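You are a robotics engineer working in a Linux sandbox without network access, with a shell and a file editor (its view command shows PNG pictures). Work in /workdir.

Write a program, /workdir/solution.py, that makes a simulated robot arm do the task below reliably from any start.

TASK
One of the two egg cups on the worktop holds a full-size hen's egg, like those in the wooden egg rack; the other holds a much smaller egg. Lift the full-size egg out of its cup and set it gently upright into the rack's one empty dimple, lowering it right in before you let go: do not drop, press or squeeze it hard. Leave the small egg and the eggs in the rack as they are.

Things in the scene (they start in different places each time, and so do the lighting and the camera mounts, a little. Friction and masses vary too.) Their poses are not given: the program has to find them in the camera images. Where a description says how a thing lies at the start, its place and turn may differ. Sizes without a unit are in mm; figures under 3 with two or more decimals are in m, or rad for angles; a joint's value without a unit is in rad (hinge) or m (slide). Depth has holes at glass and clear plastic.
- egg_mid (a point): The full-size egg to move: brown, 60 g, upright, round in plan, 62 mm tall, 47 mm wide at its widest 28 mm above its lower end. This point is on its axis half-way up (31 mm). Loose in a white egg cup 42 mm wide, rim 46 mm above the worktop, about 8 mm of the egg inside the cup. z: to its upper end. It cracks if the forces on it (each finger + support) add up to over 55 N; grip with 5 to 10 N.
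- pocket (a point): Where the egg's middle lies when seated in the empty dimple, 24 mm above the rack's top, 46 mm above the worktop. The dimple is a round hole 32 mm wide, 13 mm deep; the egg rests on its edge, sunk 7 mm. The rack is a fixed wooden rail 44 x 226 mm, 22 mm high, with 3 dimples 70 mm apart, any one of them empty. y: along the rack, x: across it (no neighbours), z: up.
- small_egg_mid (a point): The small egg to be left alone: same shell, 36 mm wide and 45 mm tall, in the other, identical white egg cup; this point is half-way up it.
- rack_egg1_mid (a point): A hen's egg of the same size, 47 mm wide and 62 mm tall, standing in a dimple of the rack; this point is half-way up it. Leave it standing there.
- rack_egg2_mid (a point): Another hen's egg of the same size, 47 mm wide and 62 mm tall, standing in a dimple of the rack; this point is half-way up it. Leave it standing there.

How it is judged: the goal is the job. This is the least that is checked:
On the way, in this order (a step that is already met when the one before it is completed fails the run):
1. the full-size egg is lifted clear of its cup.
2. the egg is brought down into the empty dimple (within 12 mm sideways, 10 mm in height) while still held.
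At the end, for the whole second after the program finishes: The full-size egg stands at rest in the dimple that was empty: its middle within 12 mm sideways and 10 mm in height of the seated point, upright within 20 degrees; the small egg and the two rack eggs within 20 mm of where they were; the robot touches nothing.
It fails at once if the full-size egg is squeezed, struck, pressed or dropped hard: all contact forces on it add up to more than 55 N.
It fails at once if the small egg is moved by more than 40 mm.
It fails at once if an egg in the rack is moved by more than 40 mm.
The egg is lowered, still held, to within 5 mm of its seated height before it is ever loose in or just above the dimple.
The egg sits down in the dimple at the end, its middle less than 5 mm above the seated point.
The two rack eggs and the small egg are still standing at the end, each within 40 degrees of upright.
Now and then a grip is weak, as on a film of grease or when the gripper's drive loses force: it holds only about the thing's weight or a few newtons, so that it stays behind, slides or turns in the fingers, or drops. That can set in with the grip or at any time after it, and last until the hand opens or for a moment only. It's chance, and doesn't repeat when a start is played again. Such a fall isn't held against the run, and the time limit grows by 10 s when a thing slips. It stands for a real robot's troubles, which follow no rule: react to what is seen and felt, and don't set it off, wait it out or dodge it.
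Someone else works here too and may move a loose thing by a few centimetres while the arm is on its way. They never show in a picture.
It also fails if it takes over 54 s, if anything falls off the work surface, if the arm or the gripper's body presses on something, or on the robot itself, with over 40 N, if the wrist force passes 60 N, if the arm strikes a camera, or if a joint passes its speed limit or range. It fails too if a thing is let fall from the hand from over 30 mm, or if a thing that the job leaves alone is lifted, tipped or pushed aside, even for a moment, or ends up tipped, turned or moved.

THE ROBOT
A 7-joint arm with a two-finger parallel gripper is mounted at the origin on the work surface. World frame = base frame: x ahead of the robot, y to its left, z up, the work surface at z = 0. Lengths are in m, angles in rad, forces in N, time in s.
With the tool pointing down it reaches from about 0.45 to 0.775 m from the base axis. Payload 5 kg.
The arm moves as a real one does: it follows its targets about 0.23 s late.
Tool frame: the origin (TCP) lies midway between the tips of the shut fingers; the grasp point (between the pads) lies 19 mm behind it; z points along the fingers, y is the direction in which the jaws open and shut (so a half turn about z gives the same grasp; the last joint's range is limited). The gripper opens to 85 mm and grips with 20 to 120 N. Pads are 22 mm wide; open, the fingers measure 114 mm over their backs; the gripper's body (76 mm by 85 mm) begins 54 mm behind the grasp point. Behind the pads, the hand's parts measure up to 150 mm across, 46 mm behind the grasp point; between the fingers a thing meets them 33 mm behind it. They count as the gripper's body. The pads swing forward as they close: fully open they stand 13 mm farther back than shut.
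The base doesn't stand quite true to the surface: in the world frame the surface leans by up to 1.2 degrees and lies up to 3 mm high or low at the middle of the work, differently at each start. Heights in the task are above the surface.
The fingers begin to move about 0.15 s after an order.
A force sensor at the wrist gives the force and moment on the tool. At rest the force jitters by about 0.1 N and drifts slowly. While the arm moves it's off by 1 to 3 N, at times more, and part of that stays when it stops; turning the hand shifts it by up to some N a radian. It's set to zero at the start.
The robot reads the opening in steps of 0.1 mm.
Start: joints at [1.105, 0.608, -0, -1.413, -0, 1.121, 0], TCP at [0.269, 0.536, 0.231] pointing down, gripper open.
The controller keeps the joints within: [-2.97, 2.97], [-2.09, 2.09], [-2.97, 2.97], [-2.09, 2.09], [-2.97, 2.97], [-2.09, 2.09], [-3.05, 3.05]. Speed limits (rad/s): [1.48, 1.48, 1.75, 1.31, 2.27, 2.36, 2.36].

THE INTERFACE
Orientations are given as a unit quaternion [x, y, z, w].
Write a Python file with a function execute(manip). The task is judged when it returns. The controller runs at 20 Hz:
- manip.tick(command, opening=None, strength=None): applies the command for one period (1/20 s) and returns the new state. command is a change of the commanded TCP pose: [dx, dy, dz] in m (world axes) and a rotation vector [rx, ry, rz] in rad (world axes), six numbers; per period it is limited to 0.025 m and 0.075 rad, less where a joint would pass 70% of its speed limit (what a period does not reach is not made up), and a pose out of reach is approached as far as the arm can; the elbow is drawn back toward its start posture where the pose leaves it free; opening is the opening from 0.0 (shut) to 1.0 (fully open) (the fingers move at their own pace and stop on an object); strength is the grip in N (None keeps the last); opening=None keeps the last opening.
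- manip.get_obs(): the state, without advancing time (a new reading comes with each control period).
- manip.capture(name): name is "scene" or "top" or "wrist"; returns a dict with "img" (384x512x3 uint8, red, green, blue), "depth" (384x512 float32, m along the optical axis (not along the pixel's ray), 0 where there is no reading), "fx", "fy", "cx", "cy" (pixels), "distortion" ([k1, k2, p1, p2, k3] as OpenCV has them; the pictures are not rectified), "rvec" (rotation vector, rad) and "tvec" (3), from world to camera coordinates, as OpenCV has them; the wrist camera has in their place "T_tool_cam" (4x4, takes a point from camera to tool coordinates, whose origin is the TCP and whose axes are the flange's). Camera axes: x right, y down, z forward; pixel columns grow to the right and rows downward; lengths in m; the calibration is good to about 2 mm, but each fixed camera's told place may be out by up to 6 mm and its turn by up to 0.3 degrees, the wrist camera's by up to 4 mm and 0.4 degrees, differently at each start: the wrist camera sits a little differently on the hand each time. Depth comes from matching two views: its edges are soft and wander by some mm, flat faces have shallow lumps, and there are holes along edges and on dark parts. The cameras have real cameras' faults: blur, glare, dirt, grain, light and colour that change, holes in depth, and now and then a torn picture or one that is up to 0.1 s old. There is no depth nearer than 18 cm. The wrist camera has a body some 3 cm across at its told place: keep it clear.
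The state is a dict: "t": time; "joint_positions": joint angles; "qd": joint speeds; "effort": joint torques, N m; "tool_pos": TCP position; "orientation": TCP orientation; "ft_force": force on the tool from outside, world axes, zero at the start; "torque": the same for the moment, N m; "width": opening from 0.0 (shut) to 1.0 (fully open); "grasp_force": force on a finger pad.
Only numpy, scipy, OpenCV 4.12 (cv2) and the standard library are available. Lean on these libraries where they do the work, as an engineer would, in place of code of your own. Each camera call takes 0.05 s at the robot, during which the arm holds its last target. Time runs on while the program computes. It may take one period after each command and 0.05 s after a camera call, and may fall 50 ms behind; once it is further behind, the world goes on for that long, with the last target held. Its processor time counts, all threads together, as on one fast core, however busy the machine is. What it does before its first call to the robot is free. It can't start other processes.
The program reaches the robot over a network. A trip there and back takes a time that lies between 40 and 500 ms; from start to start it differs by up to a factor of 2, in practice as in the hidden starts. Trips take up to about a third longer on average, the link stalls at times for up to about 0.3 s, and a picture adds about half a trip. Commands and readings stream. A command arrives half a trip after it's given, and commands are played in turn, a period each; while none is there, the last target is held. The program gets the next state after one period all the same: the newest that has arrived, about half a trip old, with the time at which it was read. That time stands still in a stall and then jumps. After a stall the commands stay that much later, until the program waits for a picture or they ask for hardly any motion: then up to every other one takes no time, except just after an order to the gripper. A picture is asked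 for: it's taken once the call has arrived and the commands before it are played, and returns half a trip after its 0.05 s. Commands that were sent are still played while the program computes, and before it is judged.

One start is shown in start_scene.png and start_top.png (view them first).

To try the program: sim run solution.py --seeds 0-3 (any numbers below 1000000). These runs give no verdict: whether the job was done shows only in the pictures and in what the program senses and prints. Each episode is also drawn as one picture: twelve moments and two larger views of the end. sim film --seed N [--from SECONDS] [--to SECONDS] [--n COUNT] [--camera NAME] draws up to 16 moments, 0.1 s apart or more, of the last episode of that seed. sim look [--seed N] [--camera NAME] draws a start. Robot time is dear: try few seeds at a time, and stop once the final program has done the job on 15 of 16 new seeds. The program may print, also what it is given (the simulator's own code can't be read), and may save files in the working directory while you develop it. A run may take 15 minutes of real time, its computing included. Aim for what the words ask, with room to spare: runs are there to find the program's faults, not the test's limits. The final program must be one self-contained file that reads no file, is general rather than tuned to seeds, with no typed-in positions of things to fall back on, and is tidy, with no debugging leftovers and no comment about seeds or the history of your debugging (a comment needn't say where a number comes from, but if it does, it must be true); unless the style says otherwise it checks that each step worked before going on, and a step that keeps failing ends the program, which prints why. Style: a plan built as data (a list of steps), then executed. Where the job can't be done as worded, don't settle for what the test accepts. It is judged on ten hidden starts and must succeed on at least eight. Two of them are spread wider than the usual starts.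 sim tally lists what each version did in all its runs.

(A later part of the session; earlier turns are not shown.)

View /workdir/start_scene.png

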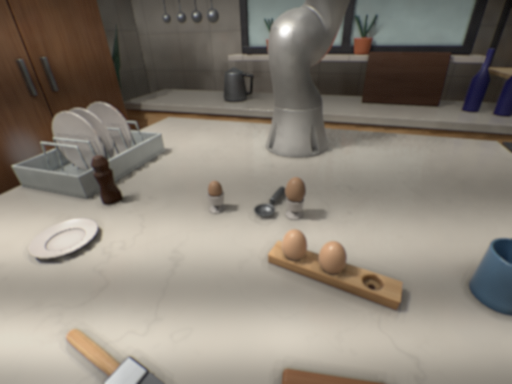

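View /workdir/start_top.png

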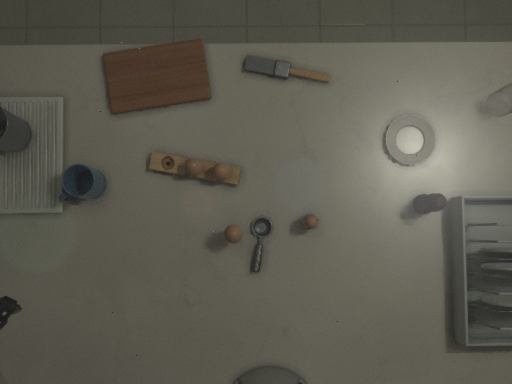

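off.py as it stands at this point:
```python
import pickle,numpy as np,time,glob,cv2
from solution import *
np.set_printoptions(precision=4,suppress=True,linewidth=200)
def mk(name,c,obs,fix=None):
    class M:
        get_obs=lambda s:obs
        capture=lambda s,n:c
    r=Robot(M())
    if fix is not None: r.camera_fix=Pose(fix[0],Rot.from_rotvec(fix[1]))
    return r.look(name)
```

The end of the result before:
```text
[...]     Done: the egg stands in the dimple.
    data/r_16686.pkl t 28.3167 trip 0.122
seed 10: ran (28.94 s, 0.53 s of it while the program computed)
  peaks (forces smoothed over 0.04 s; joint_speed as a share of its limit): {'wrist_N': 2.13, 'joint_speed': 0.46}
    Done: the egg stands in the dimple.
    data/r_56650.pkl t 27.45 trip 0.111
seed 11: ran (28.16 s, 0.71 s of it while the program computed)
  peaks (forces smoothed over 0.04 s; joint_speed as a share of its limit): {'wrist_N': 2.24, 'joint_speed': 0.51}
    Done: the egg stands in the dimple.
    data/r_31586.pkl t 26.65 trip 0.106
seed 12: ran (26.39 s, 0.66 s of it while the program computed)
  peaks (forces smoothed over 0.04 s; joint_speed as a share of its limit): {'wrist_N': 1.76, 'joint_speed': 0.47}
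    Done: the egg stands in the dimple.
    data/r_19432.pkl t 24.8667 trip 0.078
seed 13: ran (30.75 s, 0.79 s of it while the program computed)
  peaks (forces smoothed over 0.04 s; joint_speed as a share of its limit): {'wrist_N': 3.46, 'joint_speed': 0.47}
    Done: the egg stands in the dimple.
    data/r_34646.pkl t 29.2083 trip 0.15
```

```bash
cd /workdir; grep -E "\] (grip|lift|carry|lower)" o.txt | awk '{printf "%s %s dF%s | ", $3,$5,$9; if($3=="lower")print ""}'
cat > fault.py <<'E'

_f={'n':0,'done':False}
def FAULT(r,c,o):
    step,at={9888:('lift',0),13560:('carry',27),971:('carry',30),16686:('lower',0)}.get(int(abs(r.shots[0][2]['tvec'][0])*1e6),('carry',28))
    if _f['done']: return c,o
    if r.step==step:
        _f['n']+=1
        if _f['n']>at: o=max(o,47.3/85)
    elif _f['n']: _f['done']=True
    return c,o
E
cat solution.py hook.py fault.py > devf.py; sim run devf.py --seeds 6-9 | grep -v "hand ("
```

```text
grip 0.0..7.8 dF1.5 | lift 13.6..13.6 dF2.3 | carry 13.6..13.6 dF1.5 | lower 13.6..13.6 dF2.2 | 
grip 0.0..7.8 dF1.5 | lift 7.8..7.8 dF2.5 | carry 7.8..7.8 dF1.8 | lower 7.8..7.9 dF2.0 | 
grip 0.0..7.8 dF1.7 | lift 7.8..7.8 dF2.4 | carry 7.8..7.8 dF2.1 | lower 7.8..7.9 dF2.3 | 
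grip 0.0..7.8 dF1.4 | lift 7.8..7.8 dF1.9 | carry 7.8..7.8 dF1.8 | lower 7.8..7.9 dF2.0 | 
grip 0.0..7.8 dF1.6 | lift 7.8..7.8 dF2.3 | carry 7.8..7.8 dF2.1 | lower 7.8..7.9 dF2.2 | 
grip 0.0..7.8 dF1.8 | lift 7.8..7.9 dF2.6 | carry 7.9..7.9 dF2.1 | lower 7.9..7.9 dF2.0 | 
grip 0.0..7.8 dF1.2 | lift 7.8..7.8 dF2.6 | carry 7.8..7.8 dF1.7 | lower 7.8..7.8 dF1.9 | 
grip 0.0..7.8 dF1.7 | lift 7.8..7.8 dF2.4 | carry 7.8..7.8 dF2.9 | lower 7.8..7.9 dF2.4 | 
seed 6: ran (41.55 s, 0.76 s of it while the program computed)
  peaks (forces smoothed over 0.04 s; joint_speed as a share of its limit): {'wrist_N': 2.26, 'joint_speed': 0.47}
  printed:
      [  0.5] survey             grip 0.0..0.0 end 0.0  dF 0.0
          cal [-1.344  -0.0482  4.5061] [-0.0015  0.0021  0.0006] gap 69.95
      [  9.7] measure rack       grip 0.0..0.0 end 0.0  dF 3.8
          egg (array([ 0.4478, -0.0839,  0.0696]), array([ 0.0143, -0.0052,  0.9999]), 0.066, 1.0)
          egg (array([ 0.4481, -0.0842,  0.0696]), array([ 0.0141, -0.0052,  0.9999]), 0.066, 1.0)
      [ 12.8] inspect egg        grip 0.0..0.0 end 0.0  dF 3.0
      [ 12.8] choose grasp       grip 0.0..0.0 end 0.0  dF 0.0
      [ 16.1] reach              grip 0.0..0.0 end 0.0  dF 1.2
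      [ 18.7] grip               grip 0.0..7.8 end 7.8  dF 1.2
      [ 19.2] lift               grip 0.0..13.6 end 0.0  dF 2.1
    'lift' failed: the egg has slipped out of the fingers.
          egg (array([ 0.4479, -0.0838,  0.0697]), array([ 0.0142, -0.005 ,  0.9999]), 0.066, 1.0)
          egg (array([ 0.4479, -0.0841,  0.0695]), array([ 0.0142, -0.005 ,  0.9999]), 0.0659, 1.0)
      [ 22.7] inspect egg        grip 0.0..0.0 end 0.0  dF 2.1
      [ 22.7] choose grasp       grip 0.0..0.0 end 0.0  dF 0.0
      [ 26.1] reach              grip 0.0..0.0 end 0.0  dF 1.4
      [ 28.0] grip               grip 0.0..7.8 end 7.8  dF 1.6
      [ 28.9] lift               grip 7.8..7.8 end 7.8  dF 2.3
      [ 33.8] carry              grip 7.8..7.8 end 7.8  dF 2.1
      [ 36.7] lower              grip 7.8..7.9 end 7.9  dF 1.7
      [ 38.0] release            grip 0.0..7.9 end 0.0  dF 3.1
          egg (array([0.6871, 0.0635, 0.0433]), array([ 0.0142, -0.0052,  0.9999]), 0.0422, 1.0)
          egg (array([0.687 , 0.0637, 0.0434]), array([ 0.014 , -0.0055,  0.9999]), 0.0423, 1.0)
      [ 40.0] verify             grip 0.0..0.0 end 0.0  dF 1.2
    Done: the egg stands in the dimple.
    data/r_9888.pkl t 40.0167 trip 0.144
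seed 7: stopped at 54.00 s: out of time (54.0 s, 0.55 s of it while the program computed)
  peaks (forces smoothed over 0.04 s; joint_speed as a share of its limit): {'wrist_N': 4.69, 'joint_speed': 0.53}
  printed:
      [  0.4] survey             grip 0.0..0.0 end 0.0  dF 0.0
          cal [-0.758   2.3491  0.6044] [0.0012 0.0038 0.0019] gap 70.63
      [  8.7] measure rack       grip 0.0..0.0 end 0.0  dF 2.7
          egg (array([0.4991, 0.2351, 0.0714]), array([-0.0083, -0.0184,  0.9998]), 0.0667, 1.0)
          egg (array([0.4993, 0.2349, 0.0713]), array([-0.0083, -0.0184,  0.9998]), 0.0667, 1.0)
      [ 11.7] inspect egg        grip 0.0..0.0 end 0.0  dF 2.8
      [ 11.7] choose grasp       grip 0.0..0.0 end 0.0  dF 0.0
      [ 15.4] reach              grip 0.0..0.0 end 0.0  dF 1.3
      [ 17.3] grip               grip 0.0..7.8 end 7.8  dF 1.3
      [ 18.2] lift               grip 7.8..7.8 end 7.8  dF 2.3
      [ 20.1] carry              grip 0.0..7.8 end 0.0  dF 2.1
    'carry' failed: the egg has slipped out of the fingers.
          egg (array([0.4667, 0.1575, 0.0268]), array([-0.876 , -0.3163,  0.364 ]), 0.0235, 1.0)
          egg (array([0.4668, 0.1571, 0.0267]), array([-0.8781, -0.295 ,  0.3767]), 0.0233, 1.0)
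      [ 25.5] inspect egg        grip 0.0..0.0 end 0.0  dF 1.4
      [ 25.5] choose grasp       grip 0.0..0.0 end 0.0  dF 0.0
      [ 30.5] reach              grip 0.0..0.0 end 0.0  dF 2.7
      [ 32.5] grip               grip 0.0..7.9 end 7.9  dF 2.2
      [ 33.4] lift               grip 7.9..7.9 end 7.9  dF 3.1
      [ 38.6] carry              grip 7.9..7.9 end 7.9  dF 3.8
      [ 42.6] lower              grip 7.9..8.0 end 8.0  dF 2.6
      [ 44.0] release            grip 0.0..8.1 end 0.0  dF 4.3
      [ 44.0] verify             grip 0.0..0.0 end 0.0  dF 0.0
    'verify' failed: the egg needs a second grasp to be stood up.
          egg (array([0.5161, 0.1061, 0.0267]), array([0.0619, 0.9241, 0.3772]), 0.0237, 1.0)
          egg (array([0.516 , 0.1061, 0.0266]), array([0.062 , 0.9283, 0.3665]), 0.0236, 1.0)
      [ 46.4] inspect egg        grip 0.0..0.0 end 0.0  dF 2.4
      [ 46.4] choose grasp       grip 0.0..0.0 end 0.0  dF 0.0
      [ 50.8] reach              grip 0.0..0.0 end 0.0  dF 2.7
      [ 52.8] grip               grip 0.0..7.8 end 7.8  dF 0.9
      [ 53.7] lift               grip 7.7..7.8 end 7.8  dF 1.8
      [ 53.9] carry              grip 7.8..7.8 end 7.8  dF 0.3
seed 8: ran (29.67 s, 1.38 s of it while the program computed)
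  peaks (forces smoothed over 0.04 s; joint_speed as a share of its limit): {'wrist_N': 2.47, 'joint_speed': 0.48}
  printed:
      [  0.4] survey             grip 0.0..0.0 end 0.0  dF 0.0
          cal [-0.4407  2.2627  2.508 ] [0.0028 0.0015 0.    ] gap 69.86
      [  9.1] measure rack       grip 0.0..0.0 end 0.0  dF 4.6
          egg (array([ 0.4363, -0.2532,  0.0676]), array([0.0081, 0.0001, 1.    ]), 0.0657, 1.0)
          egg (array([ 0.4364, -0.2533,  0.0675]), array([0.0082, 0.0002, 1.    ]), 0.0655, 1.0)
      [ 11.8] inspect egg        grip 0.0..0.0 end 0.0  dF 3.0
      [ 11.8] choose grasp       grip 0.0..0.0 end 0.0  dF 0.0
      [ 15.2] reach              grip 0.0..0.0 end 0.0  dF 1.4
      [ 17.0] grip               grip 0.0..7.8 end 7.8  dF 1.5
      [ 18.1] lift               grip 7.8..7.8 end 7.8  dF 2.3
      [ 20.1] carry              grip 0.0..7.8 end 0.0  dF 2.3
    'carry' failed: the egg has slipped out of the fingers.
          egg (array([0.5463, 0.0049, 0.0242]), array([0.4742, 0.8111, 0.3423]), 0.0235, 0.98)
          egg (array([0.5465, 0.005 , 0.0244]), array([0.4848, 0.8128, 0.3231]), 0.0237, 0.98)
      [ 24.7] inspect egg        grip 0.0..0.0 end 0.0  dF 1.4
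      [ 24.7] choose grasp       grip 0.0..0.0 end 0.0  dF 0.0
    'choose grasp' failed: the egg can't be grasped where it is.
          egg (array([0.5472, 0.0056, 0.0248]), array([0.5575, 0.7839, 0.2732]), 0.0241, 0.92)
          egg (array([0.5471, 0.0058, 0.0249]), array([0.5766, 0.7755, 0.2571]), 0.0241, 0.97)
      [ 26.4] inspect egg        grip 0.0..0.0 end 0.0  dF 0.5
      [ 26.4] choose grasp       grip 0.0..0.0 end 0.0  dF 0.0
    'choose grasp' failed: the egg can't be grasped where it is.
          egg (array([0.5473, 0.0059, 0.0248]), array([0.5911, 0.7602, 0.2696]), 0.024, 0.94)
          egg (array([0.5465, 0.005 , 0.0244]), array([0.4951, 0.8155, 0.2998]), 0.0237, 0.98)
          egg (array([0.5466, 0.0053, 0.0245]), array([0.5172, 0.8018, 0.2993]), 0.0238, 0.95)
      [ 28.1] inspect egg        grip 0.0..0.0 end 0.0  dF 0.4
      [ 28.1] choose grasp       grip 0.0..0.0 end 0.0  dF 0.0
    'choose grasp' failed: the egg can't be grasped where it is.
    Stopped: 'choose grasp' failed 3 times.
    data/r_971.pkl t 28.0833 trip 0.122
seed 9: ran (31.35 s, 0.6 s of it while the program computed)
  peaks (forces smoothed over 0.04 s; joint_speed as a share of its limit): {'wrist_N': 53.98, 'joint_speed': 0.49}
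  printed:
      [  0.4] survey             grip 0.0..0.0 end 0.0  dF 0.0
          cal [-1.4292 -0.6844  2.331 ] [ 0.0013 -0.003   0.0011] gap 140.08
      [  8.9] measure rack       grip 0.0..0.0 end 0.0  dF 2.8
          egg (array([0.5403, 0.1209, 0.0648]), array([0.0144, 0.0067, 0.9999]), 0.0661, 1.0)
          egg (array([0.5404, 0.1212, 0.0648]), array([0.0144, 0.0066, 0.9999]), 0.0662, 1.0)
      [ 11.4] inspect egg        grip 0.0..0.0 end 0.0  dF 2.3
      [ 11.4] choose grasp       grip 0.0..0.0 end 0.0  dF 0.0
      [ 14.9] reach              grip 0.0..0.0 end 0.0  dF 1.4
      [ 16.8] grip               grip 0.0..7.8 end 7.8  dF 1.4
      [ 17.7] lift               grip 7.8..7.8 end 7.8  dF 2.6
      [ 21.5] carry              grip 7.8..7.8 end 7.8  dF 2.1
      [ 25.2] lower              grip 0.0..26.4 end 26.4  dF 54.7
    'lower' failed: the arm does not reach its goal.
          egg (array([ 0.6873, -0.0063,  0.0401]), array([ 0.1425, -0.1581,  0.9771]), 0.0422, 1.0)
          egg (array([ 0.6873, -0.0063,  0.0399]), array([ 0.1313, -0.1468,  0.9804]), 0.042, 1.0)
      [ 29.8] verify             grip 0.0..0.0 end 0.0  dF 1.6
    Done: the egg stands in the dimple.
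    data/r_16686.pkl t 29.825 trip 0.122
seed 6 drawn, picture: /workdir/pics/film_24_6.png
seed 7 drawn, picture: /workdir/pics/film_24_7.png
seed 8 drawn, picture: /workdir/pics/film_24_8.png
seed 9 drawn, picture: /workdir/pics/film_24_9.png
4 run
```

View /workdir/pics/film_24_7.png

View /workdir/pics/film_24_8.png

```bash
cd /workdir; python3 - <<'E'
from off import *
for f,steps in(('16686',['lower']),('9888',['grip'])):
  print(f)
  for st,o,s in [x for x in pickle.load(open(f'data/r_{f}.pkl','rb'))['log'] if x[0] in steps][:48]: print(round(s['t'],2),round(o*85,2),round(s['width']*85,2),round(s['grasp_force'],2),s['ft_force'].round(1),s['tool_pos'][2].round(4))
E
```

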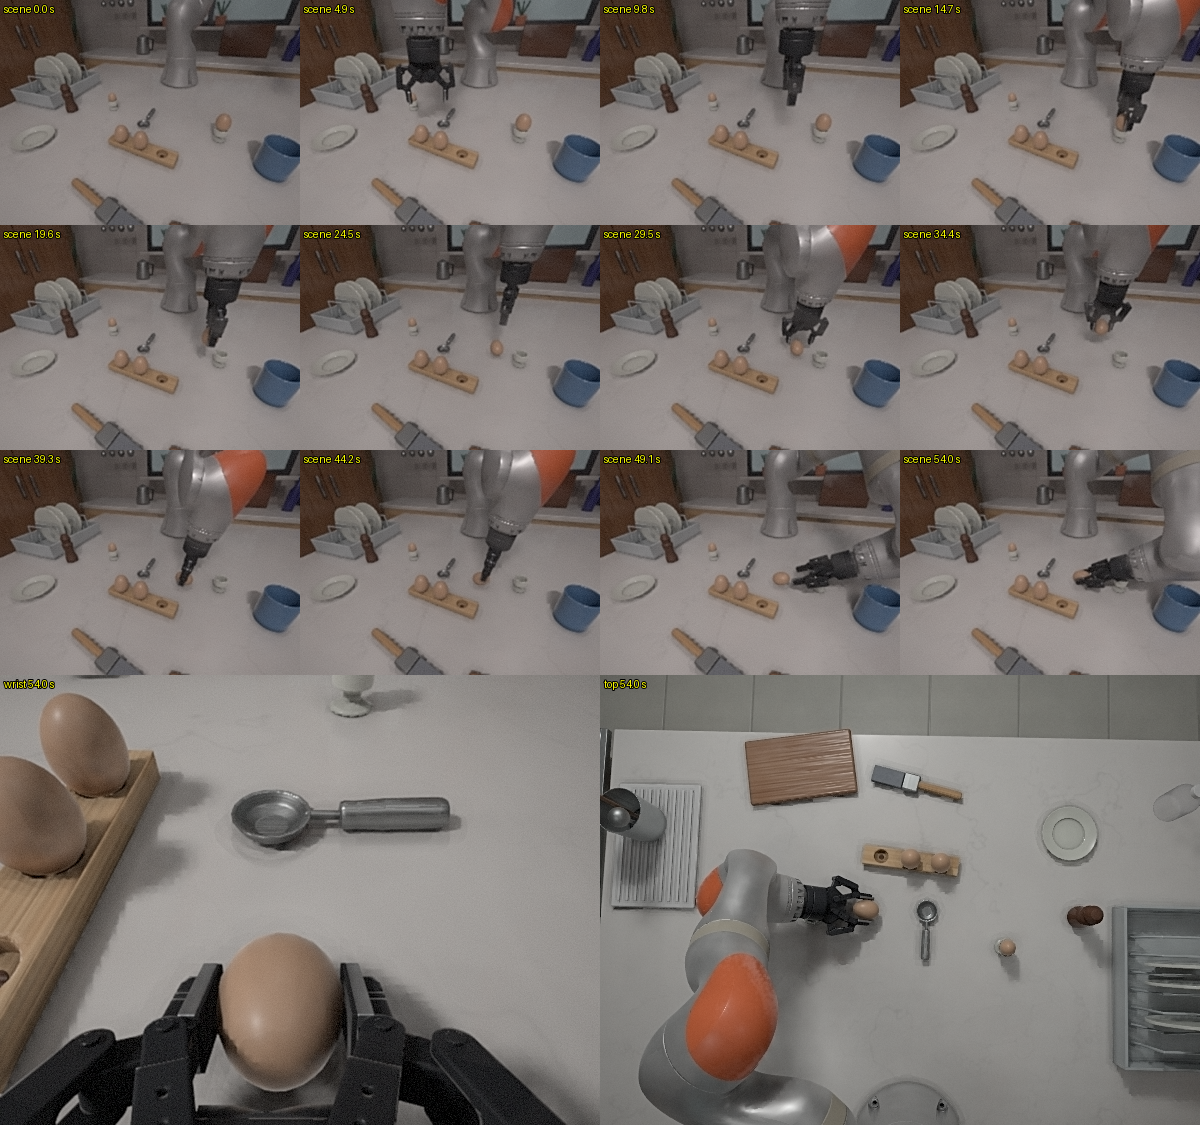

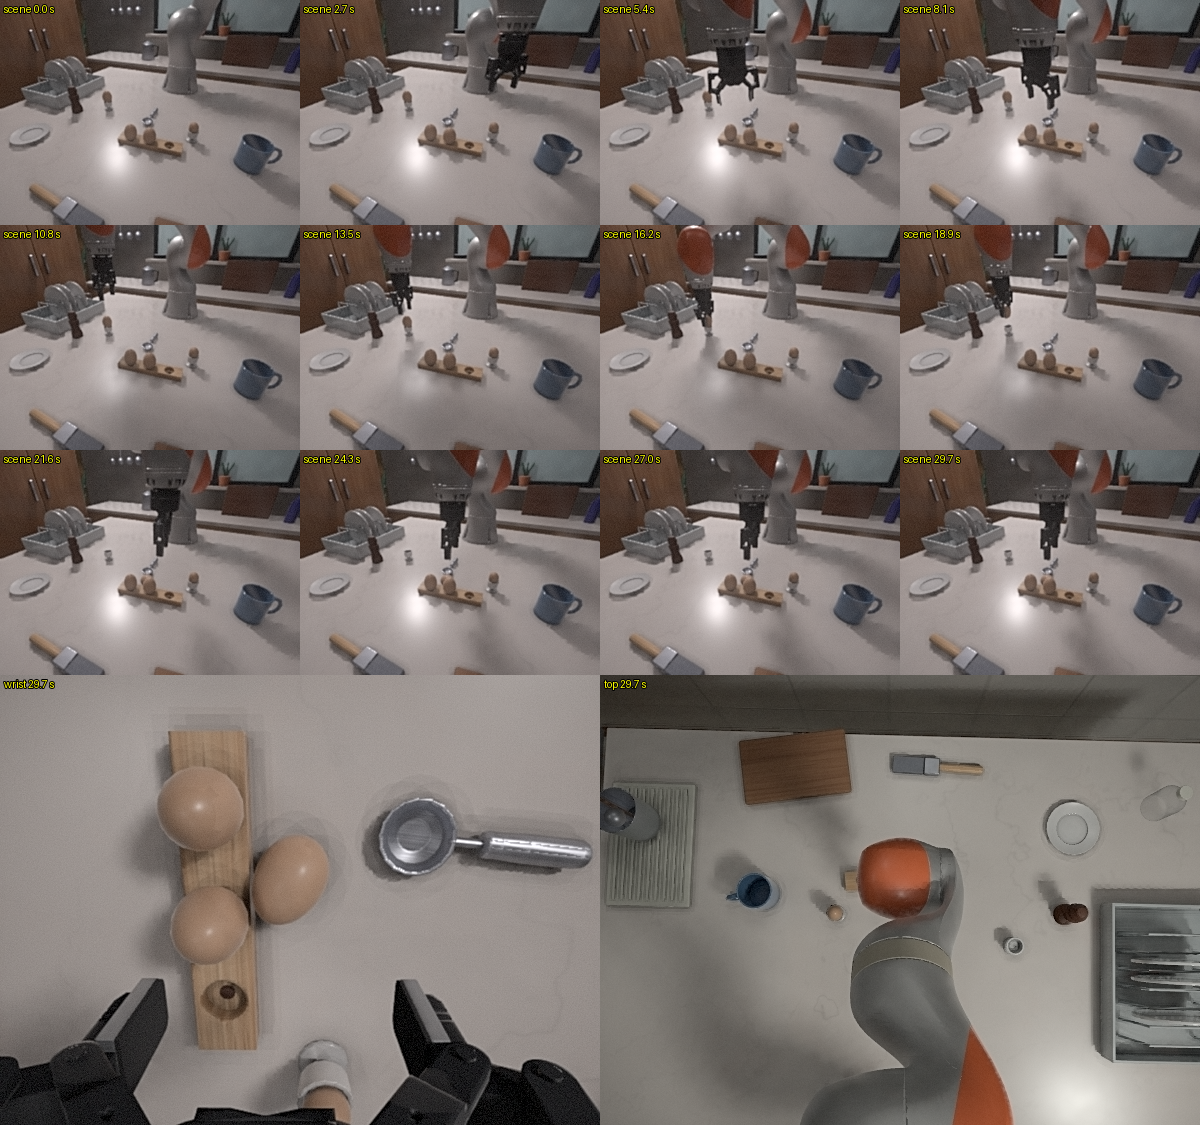

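```text
16686
21.51 47.3 45.98 7.8 [-3.  -0.1 -0.9] 0.0393
21.56 47.3 45.98 7.8 [-3.  -0.1 -0.9] 0.0393
21.61 47.3 45.98 7.8 [-2.9  0.  -0.9] 0.0392
21.66 47.3 45.98 7.8 [-2.9  0.1 -0.8] 0.0391
21.71 47.3 45.98 7.8 [-2.9  0.1 -0.8] 0.039
21.75 47.3 47.03 0.0 [-2.9  0.  -0.1] 0.0389
21.81 47.3 47.33 0.0 [-2.9  0.1  0.5] 0.0384
21.86 47.3 47.33 0.71 [-1.4  0.3  0.7] 0.0378
21.91 47.3 47.33 1.49 [0.1 0.4 1.7] 0.0371
21.96 47.3 47.33 2.05 [1.1 0.1 2.7] 0.0361
22.01 47.3 47.33 2.4 [2.1 0.3 3.2] 0.035
22.06 47.3 47.33 2.59 [2.5 0.  2.9] 0.0338
22.11 47.3 47.33 5.57 [1.8 0.  6.7] 0.0326
22.16 47.3 47.33 8.22 [ 3.7  0.2 10.8] 0.0317
22.21 47.3 47.33 10.34 [ 5.3  0.2 13.1] 0.0309
22.26 47.3 47.33 12.4 [ 5.9  0.6 17.4] 0.0303
22.31 47.3 47.33 13.88 [ 7.1  0.4 19.2] 0.0299
22.36 47.3 47.33 14.89 [ 6.7  0.3 22.5] 0.0296
22.41 47.3 47.33 15.14 [ 5.4  0.6 26.7] 0.0295
22.46 47.3 47.33 16.06 [ 5.9  0.4 26.7] 0.0293
22.51 47.3 47.33 16.16 [ 5.2  0.4 28.6] 0.0292
22.56 47.3 47.33 16.23 [ 4.8  0.5 30. ] 0.0292
22.61 47.3 47.33 16.27 [ 4.5  0.5 31. ] 0.0292
22.66 47.3 47.33 16.3 [ 4.1  0.4 31.6] 0.0292
22.71 47.3 47.33 16.32 [ 4.1  0.3 32. ] 0.0291
22.76 47.3 47.33 16.34 [ 4.   0.4 32.4] 0.0291
22.81 47.3 47.33 16.35 [ 3.8  0.4 32.6] 0.0291
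22.86 47.3 47.33 16.36 [ 3.9  0.4 32.7] 0.0291
22.91 47.3 47.33 16.36 [ 3.7  0.3 32.8] 0.0291
22.96 47.3 47.33 16.36 [ 3.7  0.4 32.9] 0.0291
23.01 47.3 47.33 16.37 [ 3.7  0.4 33. ] 0.0291
23.06 47.3 47.33 16.37 [ 3.7  0.3 33. ] 0.0291
23.11 47.3 47.33 16.37 [ 3.6  0.4 33. ] 0.0291
23.16 47.3 47.33 16.37 [ 3.7  0.4 32.9] 0.0291
23.21 47.3 47.33 16.37 [ 3.7  0.5 33. ] 0.0291
23.26 47.3 47.33 17.32 [ 6.2  0.2 28.5] 0.0291
23.31 47.3 47.33 17.74 [ 5.6  0.4 31.5] 0.029
23.36 47.3 47.33 16.74 [ 6.9  0.4 30.4] 0.0289
23.41 47.3 47.33 17.79 [ 9.4  0.5 31.9] 0.0287
23.46 47.3 47.33 18.41 [10.1  0.7 36.1] 0.0286
23.5 47.3 47.33 18.73 [11.1  0.6 38.3] 0.0285
23.56 47.3 47.33 20.56 [12.7  0.6 38.8] 0.0284
23.6 47.3 47.33 20.82 [12.9  0.5 40.1] 0.0283
23.65 47.3 47.33 22.19 [14.6  0.3 37.7] 0.0283
23.71 47.3 47.33 22.63 [14.6  0.3 39.9] 0.0282
23.76 47.3 47.33 22.73 [14.7  0.3 40.4] 0.0282
23.81 47.3 47.33 22.79 [14.9  0.3 40.9] 0.0282
23.86 47.3 47.33 22.83 [14.9  0.2 41. ] 0.0282
9888
16.19 63.33 65.99 0.0 [-0.8 -4.   0.1] 0.0546
16.25 60.67 65.99 0.0 [-0.8 -3.9  0.1] 0.0546
16.3 58.0 65.99 0.0 [-0.8 -3.9 -0. ] 0.0546
16.35 55.33 65.99 0.0 [-0.8 -3.9 -0. ] 0.0546
16.4 52.67 65.99 0.0 [-0.7 -3.9  0.2] 0.0546
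16.44 50.0 65.99 0.0 [-0.8 -3.9  0.1] 0.0546
16.5 49.47 62.85 0.0 [-0.8 -4.  -0.1] 0.0546
16.55 48.94 60.17 0.0 [-0.6 -4.   0.1] 0.0546
16.59 48.41 58.08 0.0 [-0.8 -3.9 -0. ] 0.0546
16.64 47.89 55.39 0.0 [-0.8 -3.9 -0. ] 0.0546
16.69 47.36 52.85 0.0 [-0.7 -4.  -0. ] 0.0546
16.74 46.83 50.16 0.0 [-0.8 -4.   0.1] 0.0546
16.8 46.3 49.27 0.0 [-0.8 -3.9  0. ] 0.0546
16.85 46.3 48.67 0.0 [-0.7 -3.9  0.1] 0.0546
16.9 46.3 48.22 0.0 [-0.7 -4.   0.1] 0.0546
16.95 46.3 47.63 0.0 [-0.8 -3.9  0.1] 0.0546
17.0 46.3 47.18 0.0 [-0.7 -3.9  0. ] 0.0546
17.05 46.3 46.58 0.44 [-0.3 -4.   0.3] 0.0546
17.05 46.3 46.58 0.44 [-0.3 -4.   0.3] 0.0546
17.05 46.3 46.58 0.44 [-0.3 -4.   0.3] 0.0546
17.05 46.3 46.58 0.44 [-0.3 -4.   0.3] 0.0546
17.24 46.3 46.43 3.05 [-0.7 -3.8  0.9] 0.0546
17.29 45.9 46.43 3.05 [-0.9 -3.8  0.7] 0.0546
17.35 45.9 46.43 3.05 [-0.8 -3.9  0.7] 0.0546
17.4 45.9 46.43 3.05 [-0.7 -3.9  0.7] 0.0546
17.45 45.9 46.43 3.05 [-0.8 -3.9  0.7] 0.0546
17.5 45.9 46.43 3.05 [-0.7 -3.8  0.7] 0.0546
17.55 45.9 46.43 3.05 [-0.7 -3.8  0.7] 0.0546
17.6 45.9 46.43 3.05 [-0.8 -3.9  0.7] 0.0546
17.64 45.9 46.43 3.05 [-0.8 -3.9  0.8] 0.0546
17.69 45.51 46.13 5.37 [-0.8 -3.8  1. ] 0.0546
17.74 45.51 45.98 7.77 [-0.8 -3.9  1.3] 0.0546
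17.8 45.51 45.98 7.8 [-0.7 -3.9  1.2] 0.0546
17.84 45.51 45.98 7.8 [-0.9 -3.9  1.2] 0.0546
17.9 45.51 45.98 7.8 [-0.8 -3.9  1.2] 0.0546
17.94 45.51 45.98 7.8 [-0.9 -3.9  1.1] 0.0546
18.0 45.51 45.98 7.8 [-0.8 -3.9  1.2] 0.0546
18.05 45.51 45.98 7.8 [-0.7 -3.8  1.2] 0.0546
26.11 63.33 65.99 0.0 [-0.9 -4.1 -0. ] 0.0546
26.15 60.67 65.99 0.0 [-0.9 -4.  -0. ] 0.0546
26.21 58.0 65.99 0.0 [-0.8 -4.   0.1] 0.0546
26.25 55.33 65.99 0.0 [-0.8 -4.   0. ] 0.0546
26.31 52.67 65.99 0.0 [-0.8 -4.1  0. ] 0.0546
26.35 50.0 65.99 0.0 [-0.8 -4.1  0. ] 0.0546
26.41 49.47 63.45 0.0 [-0.9 -4.   0.1] 0.0546
26.46 48.94 60.76 0.0 [-0.8 -4.1 -0. ] 0.0546
26.51 48.41 58.08 0.0 [-0.9 -4.   0.1] 0.0546
26.56 47.89 55.39 0.0 [-0.9 -4.1  0.1] 0.0546
```

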